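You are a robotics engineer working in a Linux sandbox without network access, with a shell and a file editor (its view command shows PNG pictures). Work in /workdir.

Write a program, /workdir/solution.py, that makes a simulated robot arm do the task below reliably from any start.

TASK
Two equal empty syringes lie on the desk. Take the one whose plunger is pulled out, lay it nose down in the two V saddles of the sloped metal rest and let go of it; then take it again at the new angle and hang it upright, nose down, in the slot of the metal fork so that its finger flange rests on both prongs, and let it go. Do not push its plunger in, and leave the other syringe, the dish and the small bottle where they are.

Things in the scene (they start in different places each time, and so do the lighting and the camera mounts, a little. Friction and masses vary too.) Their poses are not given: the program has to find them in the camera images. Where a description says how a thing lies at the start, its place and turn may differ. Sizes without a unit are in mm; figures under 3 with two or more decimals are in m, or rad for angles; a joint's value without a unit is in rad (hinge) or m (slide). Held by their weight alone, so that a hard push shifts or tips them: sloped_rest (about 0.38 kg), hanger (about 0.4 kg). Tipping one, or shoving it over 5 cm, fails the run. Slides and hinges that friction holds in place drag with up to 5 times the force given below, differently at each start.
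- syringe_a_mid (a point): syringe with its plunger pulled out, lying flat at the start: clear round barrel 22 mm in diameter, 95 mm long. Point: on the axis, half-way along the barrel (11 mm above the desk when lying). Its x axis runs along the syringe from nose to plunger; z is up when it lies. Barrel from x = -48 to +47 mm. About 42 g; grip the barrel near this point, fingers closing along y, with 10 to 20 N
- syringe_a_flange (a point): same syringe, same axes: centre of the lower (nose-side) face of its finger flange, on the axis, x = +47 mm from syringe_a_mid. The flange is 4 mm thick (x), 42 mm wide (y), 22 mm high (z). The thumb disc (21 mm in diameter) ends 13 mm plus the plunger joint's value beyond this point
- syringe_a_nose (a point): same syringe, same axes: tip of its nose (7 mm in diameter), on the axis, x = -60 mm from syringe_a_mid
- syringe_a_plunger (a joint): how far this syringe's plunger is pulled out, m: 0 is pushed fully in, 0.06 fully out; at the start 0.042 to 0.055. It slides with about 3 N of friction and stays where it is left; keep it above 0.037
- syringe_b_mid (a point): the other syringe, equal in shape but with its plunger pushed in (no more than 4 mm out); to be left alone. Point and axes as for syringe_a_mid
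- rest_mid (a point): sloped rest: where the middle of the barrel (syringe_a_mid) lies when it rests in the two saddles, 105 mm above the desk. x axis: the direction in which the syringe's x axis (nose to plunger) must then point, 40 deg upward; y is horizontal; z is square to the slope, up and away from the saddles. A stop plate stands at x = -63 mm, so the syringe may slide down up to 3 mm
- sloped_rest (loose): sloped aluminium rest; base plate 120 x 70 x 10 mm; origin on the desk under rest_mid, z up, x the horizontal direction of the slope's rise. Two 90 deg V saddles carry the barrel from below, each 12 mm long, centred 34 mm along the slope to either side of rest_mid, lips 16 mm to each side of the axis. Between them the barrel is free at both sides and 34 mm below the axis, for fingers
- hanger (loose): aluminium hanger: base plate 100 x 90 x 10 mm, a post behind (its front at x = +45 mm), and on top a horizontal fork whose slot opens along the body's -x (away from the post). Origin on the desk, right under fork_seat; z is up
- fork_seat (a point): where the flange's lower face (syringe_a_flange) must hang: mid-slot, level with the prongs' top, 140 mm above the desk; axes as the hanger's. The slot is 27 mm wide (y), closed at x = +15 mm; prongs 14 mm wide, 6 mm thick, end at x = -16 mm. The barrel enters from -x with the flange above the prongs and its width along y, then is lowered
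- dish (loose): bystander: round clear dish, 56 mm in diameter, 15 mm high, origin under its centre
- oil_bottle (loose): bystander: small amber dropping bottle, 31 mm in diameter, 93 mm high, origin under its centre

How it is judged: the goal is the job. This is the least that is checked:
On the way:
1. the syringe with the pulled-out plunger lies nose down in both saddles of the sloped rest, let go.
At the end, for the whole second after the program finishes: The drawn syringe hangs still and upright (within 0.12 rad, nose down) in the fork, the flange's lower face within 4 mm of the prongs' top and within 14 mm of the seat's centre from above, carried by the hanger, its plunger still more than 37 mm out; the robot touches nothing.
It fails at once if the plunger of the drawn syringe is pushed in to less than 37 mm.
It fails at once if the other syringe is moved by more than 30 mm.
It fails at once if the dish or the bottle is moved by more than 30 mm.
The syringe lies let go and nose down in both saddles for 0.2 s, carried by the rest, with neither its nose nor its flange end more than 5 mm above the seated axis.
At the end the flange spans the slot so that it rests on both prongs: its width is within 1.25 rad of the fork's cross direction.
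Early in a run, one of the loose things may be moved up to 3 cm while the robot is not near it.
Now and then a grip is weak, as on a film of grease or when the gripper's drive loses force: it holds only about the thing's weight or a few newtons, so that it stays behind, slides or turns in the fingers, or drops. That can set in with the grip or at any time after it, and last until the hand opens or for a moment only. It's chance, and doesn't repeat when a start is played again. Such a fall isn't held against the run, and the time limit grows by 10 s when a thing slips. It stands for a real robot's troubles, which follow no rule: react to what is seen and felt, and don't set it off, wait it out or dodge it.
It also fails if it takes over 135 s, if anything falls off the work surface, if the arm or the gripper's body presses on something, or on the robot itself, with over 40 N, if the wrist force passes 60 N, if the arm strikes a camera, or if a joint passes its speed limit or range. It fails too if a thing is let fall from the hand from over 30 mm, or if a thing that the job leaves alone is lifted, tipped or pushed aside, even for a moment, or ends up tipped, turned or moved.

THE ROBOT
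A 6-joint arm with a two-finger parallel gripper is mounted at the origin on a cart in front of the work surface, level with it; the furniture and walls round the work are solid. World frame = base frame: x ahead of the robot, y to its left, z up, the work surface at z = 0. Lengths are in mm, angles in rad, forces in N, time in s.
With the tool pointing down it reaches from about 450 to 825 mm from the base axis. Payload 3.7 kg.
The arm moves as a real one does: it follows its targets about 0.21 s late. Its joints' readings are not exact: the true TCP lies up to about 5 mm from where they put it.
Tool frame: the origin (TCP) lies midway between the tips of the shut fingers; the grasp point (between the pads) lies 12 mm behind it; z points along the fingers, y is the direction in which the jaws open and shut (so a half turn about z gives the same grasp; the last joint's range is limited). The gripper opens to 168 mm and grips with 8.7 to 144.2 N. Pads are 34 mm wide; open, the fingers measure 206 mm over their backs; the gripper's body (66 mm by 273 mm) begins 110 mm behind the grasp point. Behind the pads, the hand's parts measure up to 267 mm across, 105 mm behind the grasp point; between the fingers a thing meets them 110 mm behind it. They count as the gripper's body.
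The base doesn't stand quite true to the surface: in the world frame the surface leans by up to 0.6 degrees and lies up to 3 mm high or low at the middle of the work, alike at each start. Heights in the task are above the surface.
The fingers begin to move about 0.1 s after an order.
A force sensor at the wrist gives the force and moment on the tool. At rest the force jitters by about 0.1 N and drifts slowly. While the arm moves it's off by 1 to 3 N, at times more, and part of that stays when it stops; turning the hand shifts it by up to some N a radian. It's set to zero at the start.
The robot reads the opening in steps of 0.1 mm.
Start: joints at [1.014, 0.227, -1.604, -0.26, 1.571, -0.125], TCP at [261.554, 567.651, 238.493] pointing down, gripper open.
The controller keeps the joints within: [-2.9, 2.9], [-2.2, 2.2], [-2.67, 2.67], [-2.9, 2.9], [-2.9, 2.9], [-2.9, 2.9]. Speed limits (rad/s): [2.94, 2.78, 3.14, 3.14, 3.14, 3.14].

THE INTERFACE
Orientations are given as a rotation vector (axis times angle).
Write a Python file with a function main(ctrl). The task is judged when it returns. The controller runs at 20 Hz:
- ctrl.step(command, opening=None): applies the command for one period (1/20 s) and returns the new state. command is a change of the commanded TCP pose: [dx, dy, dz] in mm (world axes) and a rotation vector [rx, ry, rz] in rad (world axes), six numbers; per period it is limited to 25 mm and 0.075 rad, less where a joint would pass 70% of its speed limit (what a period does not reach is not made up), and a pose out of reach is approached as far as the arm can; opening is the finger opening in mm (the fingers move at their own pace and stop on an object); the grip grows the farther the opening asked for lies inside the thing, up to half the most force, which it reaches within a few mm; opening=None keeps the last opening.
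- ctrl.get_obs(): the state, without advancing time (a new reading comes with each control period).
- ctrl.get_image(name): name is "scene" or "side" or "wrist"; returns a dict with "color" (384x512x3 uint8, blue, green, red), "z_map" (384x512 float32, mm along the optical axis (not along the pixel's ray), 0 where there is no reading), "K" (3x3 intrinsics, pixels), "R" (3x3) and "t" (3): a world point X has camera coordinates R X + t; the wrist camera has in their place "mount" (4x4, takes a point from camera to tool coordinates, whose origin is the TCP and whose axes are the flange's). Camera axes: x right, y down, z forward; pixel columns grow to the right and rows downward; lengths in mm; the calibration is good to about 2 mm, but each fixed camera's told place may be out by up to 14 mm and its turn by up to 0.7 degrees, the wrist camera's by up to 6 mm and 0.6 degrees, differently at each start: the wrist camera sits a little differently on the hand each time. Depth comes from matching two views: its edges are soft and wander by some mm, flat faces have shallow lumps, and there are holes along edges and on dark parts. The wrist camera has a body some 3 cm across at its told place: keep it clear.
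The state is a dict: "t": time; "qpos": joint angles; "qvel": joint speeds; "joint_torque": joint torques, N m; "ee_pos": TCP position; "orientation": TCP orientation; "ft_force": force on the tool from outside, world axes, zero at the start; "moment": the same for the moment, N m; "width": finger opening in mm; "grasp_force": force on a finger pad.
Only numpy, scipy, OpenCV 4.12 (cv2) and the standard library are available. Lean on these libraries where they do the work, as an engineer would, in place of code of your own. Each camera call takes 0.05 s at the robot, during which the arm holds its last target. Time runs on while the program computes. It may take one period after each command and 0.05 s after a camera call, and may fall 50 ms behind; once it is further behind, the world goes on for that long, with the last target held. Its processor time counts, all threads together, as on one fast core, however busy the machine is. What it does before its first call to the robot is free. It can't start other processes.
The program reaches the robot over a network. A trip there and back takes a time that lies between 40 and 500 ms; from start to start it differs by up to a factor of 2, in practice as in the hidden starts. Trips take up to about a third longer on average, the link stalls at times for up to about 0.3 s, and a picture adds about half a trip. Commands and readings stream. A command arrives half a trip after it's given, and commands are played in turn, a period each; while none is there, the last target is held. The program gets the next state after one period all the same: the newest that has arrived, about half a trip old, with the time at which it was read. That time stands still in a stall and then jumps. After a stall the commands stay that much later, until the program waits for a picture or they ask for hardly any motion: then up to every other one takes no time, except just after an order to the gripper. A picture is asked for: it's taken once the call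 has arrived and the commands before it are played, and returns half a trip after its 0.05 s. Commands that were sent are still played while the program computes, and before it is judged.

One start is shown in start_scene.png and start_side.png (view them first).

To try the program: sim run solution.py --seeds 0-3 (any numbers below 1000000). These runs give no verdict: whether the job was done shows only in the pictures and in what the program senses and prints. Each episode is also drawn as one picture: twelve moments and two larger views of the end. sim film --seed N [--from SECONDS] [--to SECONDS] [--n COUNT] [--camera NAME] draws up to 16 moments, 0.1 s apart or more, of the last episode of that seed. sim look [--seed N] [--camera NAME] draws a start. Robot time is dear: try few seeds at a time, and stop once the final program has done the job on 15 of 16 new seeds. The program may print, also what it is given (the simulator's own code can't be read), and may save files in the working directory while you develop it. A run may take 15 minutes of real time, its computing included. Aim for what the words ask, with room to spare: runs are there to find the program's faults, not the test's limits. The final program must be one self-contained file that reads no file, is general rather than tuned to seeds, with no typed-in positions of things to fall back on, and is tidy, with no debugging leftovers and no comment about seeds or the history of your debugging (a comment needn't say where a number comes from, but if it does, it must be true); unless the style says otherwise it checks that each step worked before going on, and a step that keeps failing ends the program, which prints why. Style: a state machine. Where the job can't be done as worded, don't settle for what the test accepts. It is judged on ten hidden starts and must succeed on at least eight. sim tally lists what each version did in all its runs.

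View /workdir/start_scene.png

View /workdir/start_side.png

```bash
cd /workdir; ls -la; sim --help; sim run --help; sim look --help; sim film --help; nproc; python3 -c "import numpy,scipy,cv2;print(numpy.__version__,scipy.__version__,cv2.__version__)"; pip list 2>/dev/null
```

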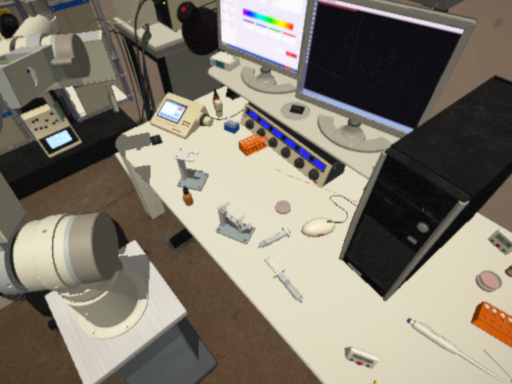

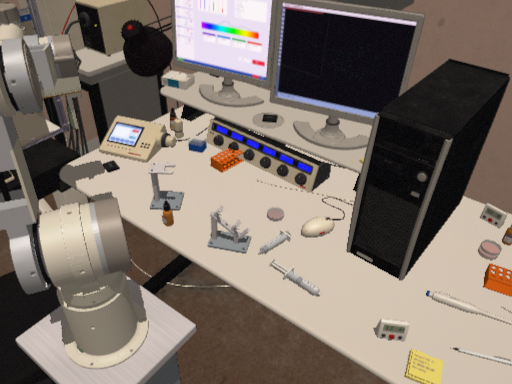

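```text
total 604
drwxr-xr-x  3 agent agent   4096 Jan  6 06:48 .
drwxr-xr-x 23 root  root    4096 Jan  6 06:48 ..
drwxr-xr-x  2 agent agent   4096 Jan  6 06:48 pics
-rw-r--r--  1 agent agent 297683 Jan  1  1970 start_scene.png
-rw-r--r--  1 agent agent 305635 Jan  1  1970 start_side.png
usage: sim [-h] {run,look,film,tally} ...

positional arguments:
  {run,look,film,tally}

options:
  -h, --help            show this help message and exit
usage: sim run [-h] [--seeds SEEDS] [--film] program

positional arguments:
  program

options:
  -h, --help     show this help message and exit
  --seeds SEEDS
  --film
usage: sim look [-h] [--seed SEED] [--camera CAMERA]

options:
  -h, --help       show this help message and exit
  --seed SEED
  --camera CAMERA
usage: sim film [-h] [--seed SEED] [--from START] [--to STOP] [--n N]
                [--camera CAMERA]

options:
  -h, --help       show this help message and exit
  --seed SEED
  --from START
  --to STOP
  --n N
  --camera CAMERA
4
2.3.5 1.16.1 4.12.0
```

```bash
cd /workdir; for s in 1 2 3 4 5 6; do sim look --seed $s --camera side; done; sim look --seed 1 --camera wrist; ls pics; sim tally
```

```text
picture: /workdir/pics/look_1.png
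picture: /workdir/pics/look_2.png
picture: /workdir/pics/look_3.png
picture: /workdir/pics/look_4.png
picture: /workdir/pics/look_5.png
picture: /workdir/pics/look_6.png
picture: /workdir/pics/look_7.png
look_1.png
look_2.png
look_3.png
look_4.png
look_5.png
look_6.png
look_7.png
no runs yet
```

```bash
cd /workdir; python3 -c "
import cv2,numpy as np
ims=[cv2.imread(f'pics/look_{i}.png') for i in range(1,8)]
print([i.shape for i in ims])
cv2.imwrite('m.png',np.vstack([np.hstack(ims[:3]),np.hstack(ims[3:6])]))"
```

View /workdir/m.png

View /workdir/pics/look_7.png

```text
[(384, 512, 3), (384, 512, 3), (384, 512, 3), (384, 512, 3), (384, 512, 3), (384, 512, 3), (384, 512, 3)]
```

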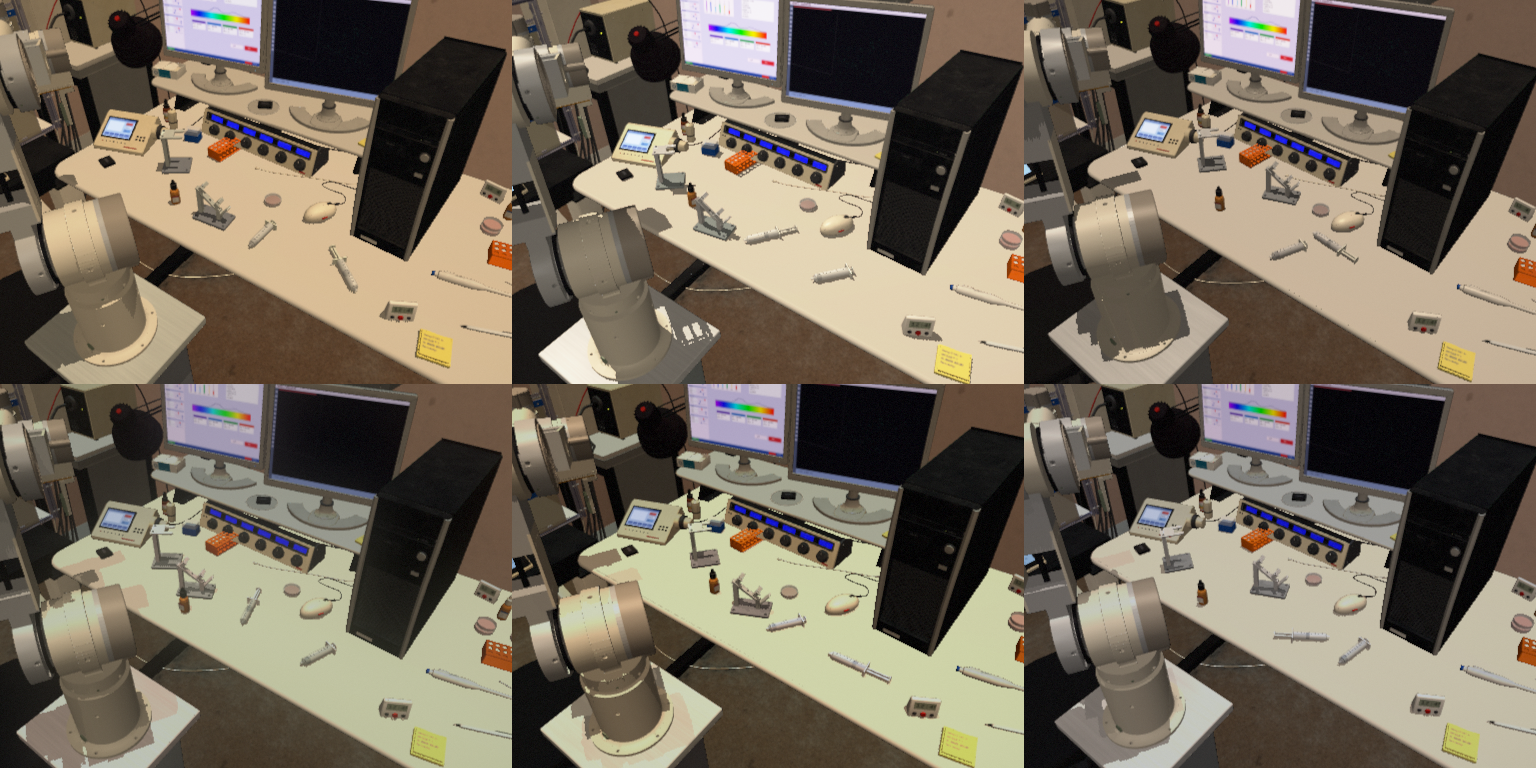

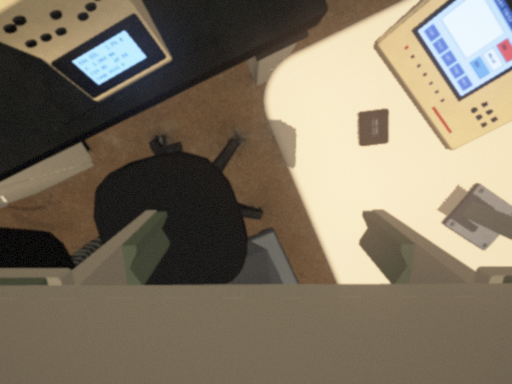

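```bash
cd /workdir; mkdir -p data; cat > p0.py <<'E'
import numpy as np, pickle, time
def main(ctrl):
    o=ctrl.get_obs(); print(o)
    D={'o':o}
    for n in ('scene','side','wrist'):
        D[n]=ctrl.get_image(n); print(n,{k:v for k,v in D[n].items() if k not in('color','z_map')}, ctrl.get_obs()['t'])
    pickle.dump(D,open('data/p0.pkl','wb'))
E
sim run p0.py --seeds 0; ls data pics
```

```text
seed 0: ran (2.75 s)
  peaks (forces smoothed over 0.04 s; joint_speed as a share of its limit): {'wrist_N': 0.03, 'joint_speed': 0.0}
  printed:
    {'t': 0.0, 'qpos': array([ 1.01389666,  0.2266284 , -1.60423228, -0.25952239,  1.57080033,
           -0.12510651]), 'qvel': array([ 0.00158106, -0.0008979 , -0.00374418, -0.00186219, -0.00250108,
           -0.00053705]), 'joint_torque': array([ 7.33349294e-02, -4.99863401e+01,  3.69871707e+01, -8.78792048e+00,
           -3.93586545e-03,  4.43758292e-03]), 'ee_pos': array([261.46850588, 567.51000127, 238.34774348]), 'orientation': array([ 2.64556130e+00,  1.69386186e+00, -7.71274628e-04]), 'ft_force': array([0., 0., 0.]), 'moment': array([-4.58963862e-05, -6.45776816e-04,  3.90637112e-04]), 'grasp_force': 0.0, 'width': 168.046}
    scene {'K': array([[313.73258621,   0.        , 250.21503475],
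           [  0.        , 313.73258621, 192.9194822 ],
           [  0.        ,   0.        ,   1.        ]]), 'R': array([[ 0.73226053, -0.68052802, -0.02600238],
           [-0.53456519, -0.55070742, -0.64106271],
           [ 0.42194143,  0.48332489, -0.7670479 ]]), 't': array([-406.62750526,  321.73026616,  903.86560482])} 0.325
    side {'K': array([[435.69632264,   0.        , 253.30396946],
           [  0.        , 435.69632264, 192.0857797 ],
           [  0.        ,   0.        ,   1.        ]]), 'R': array([[ 0.5578781 , -0.82964383, -0.02152063],
           [-0.52237308, -0.33087368, -0.78590647],
           [ 0.64490184,  0.44968181, -0.61797078]]), 't': array([-324.08592718,  337.69690007, 1056.74119469])} 0.8333
    wrist {'K': array([[269.58686408,   0.        , 253.91593179],
           [  0.        , 269.58686408, 190.79177867],
           [  0.        ,   0.        ,   1.        ]]), 'mount': array([[-6.76754294e-04, -9.63098645e-01, -2.69147808e-01,
             9.27530242e+01],
           [ 9.99999684e-01, -5.39276928e-04, -5.84724068e-04,
            -1.31306493e+01],
           [ 4.18001754e-04, -2.69148119e-01,  9.63098705e-01,
            -2.18622243e+02],
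           [ 0.00000000e+00,  0.00000000e+00,  0.00000000e+00,
             1.00000000e+00]])} 1.2917
1 run
data:
p0.pkl

pics:
look_1.png
look_2.png
look_3.png
look_4.png
look_5.png
look_6.png
look_7.png
```

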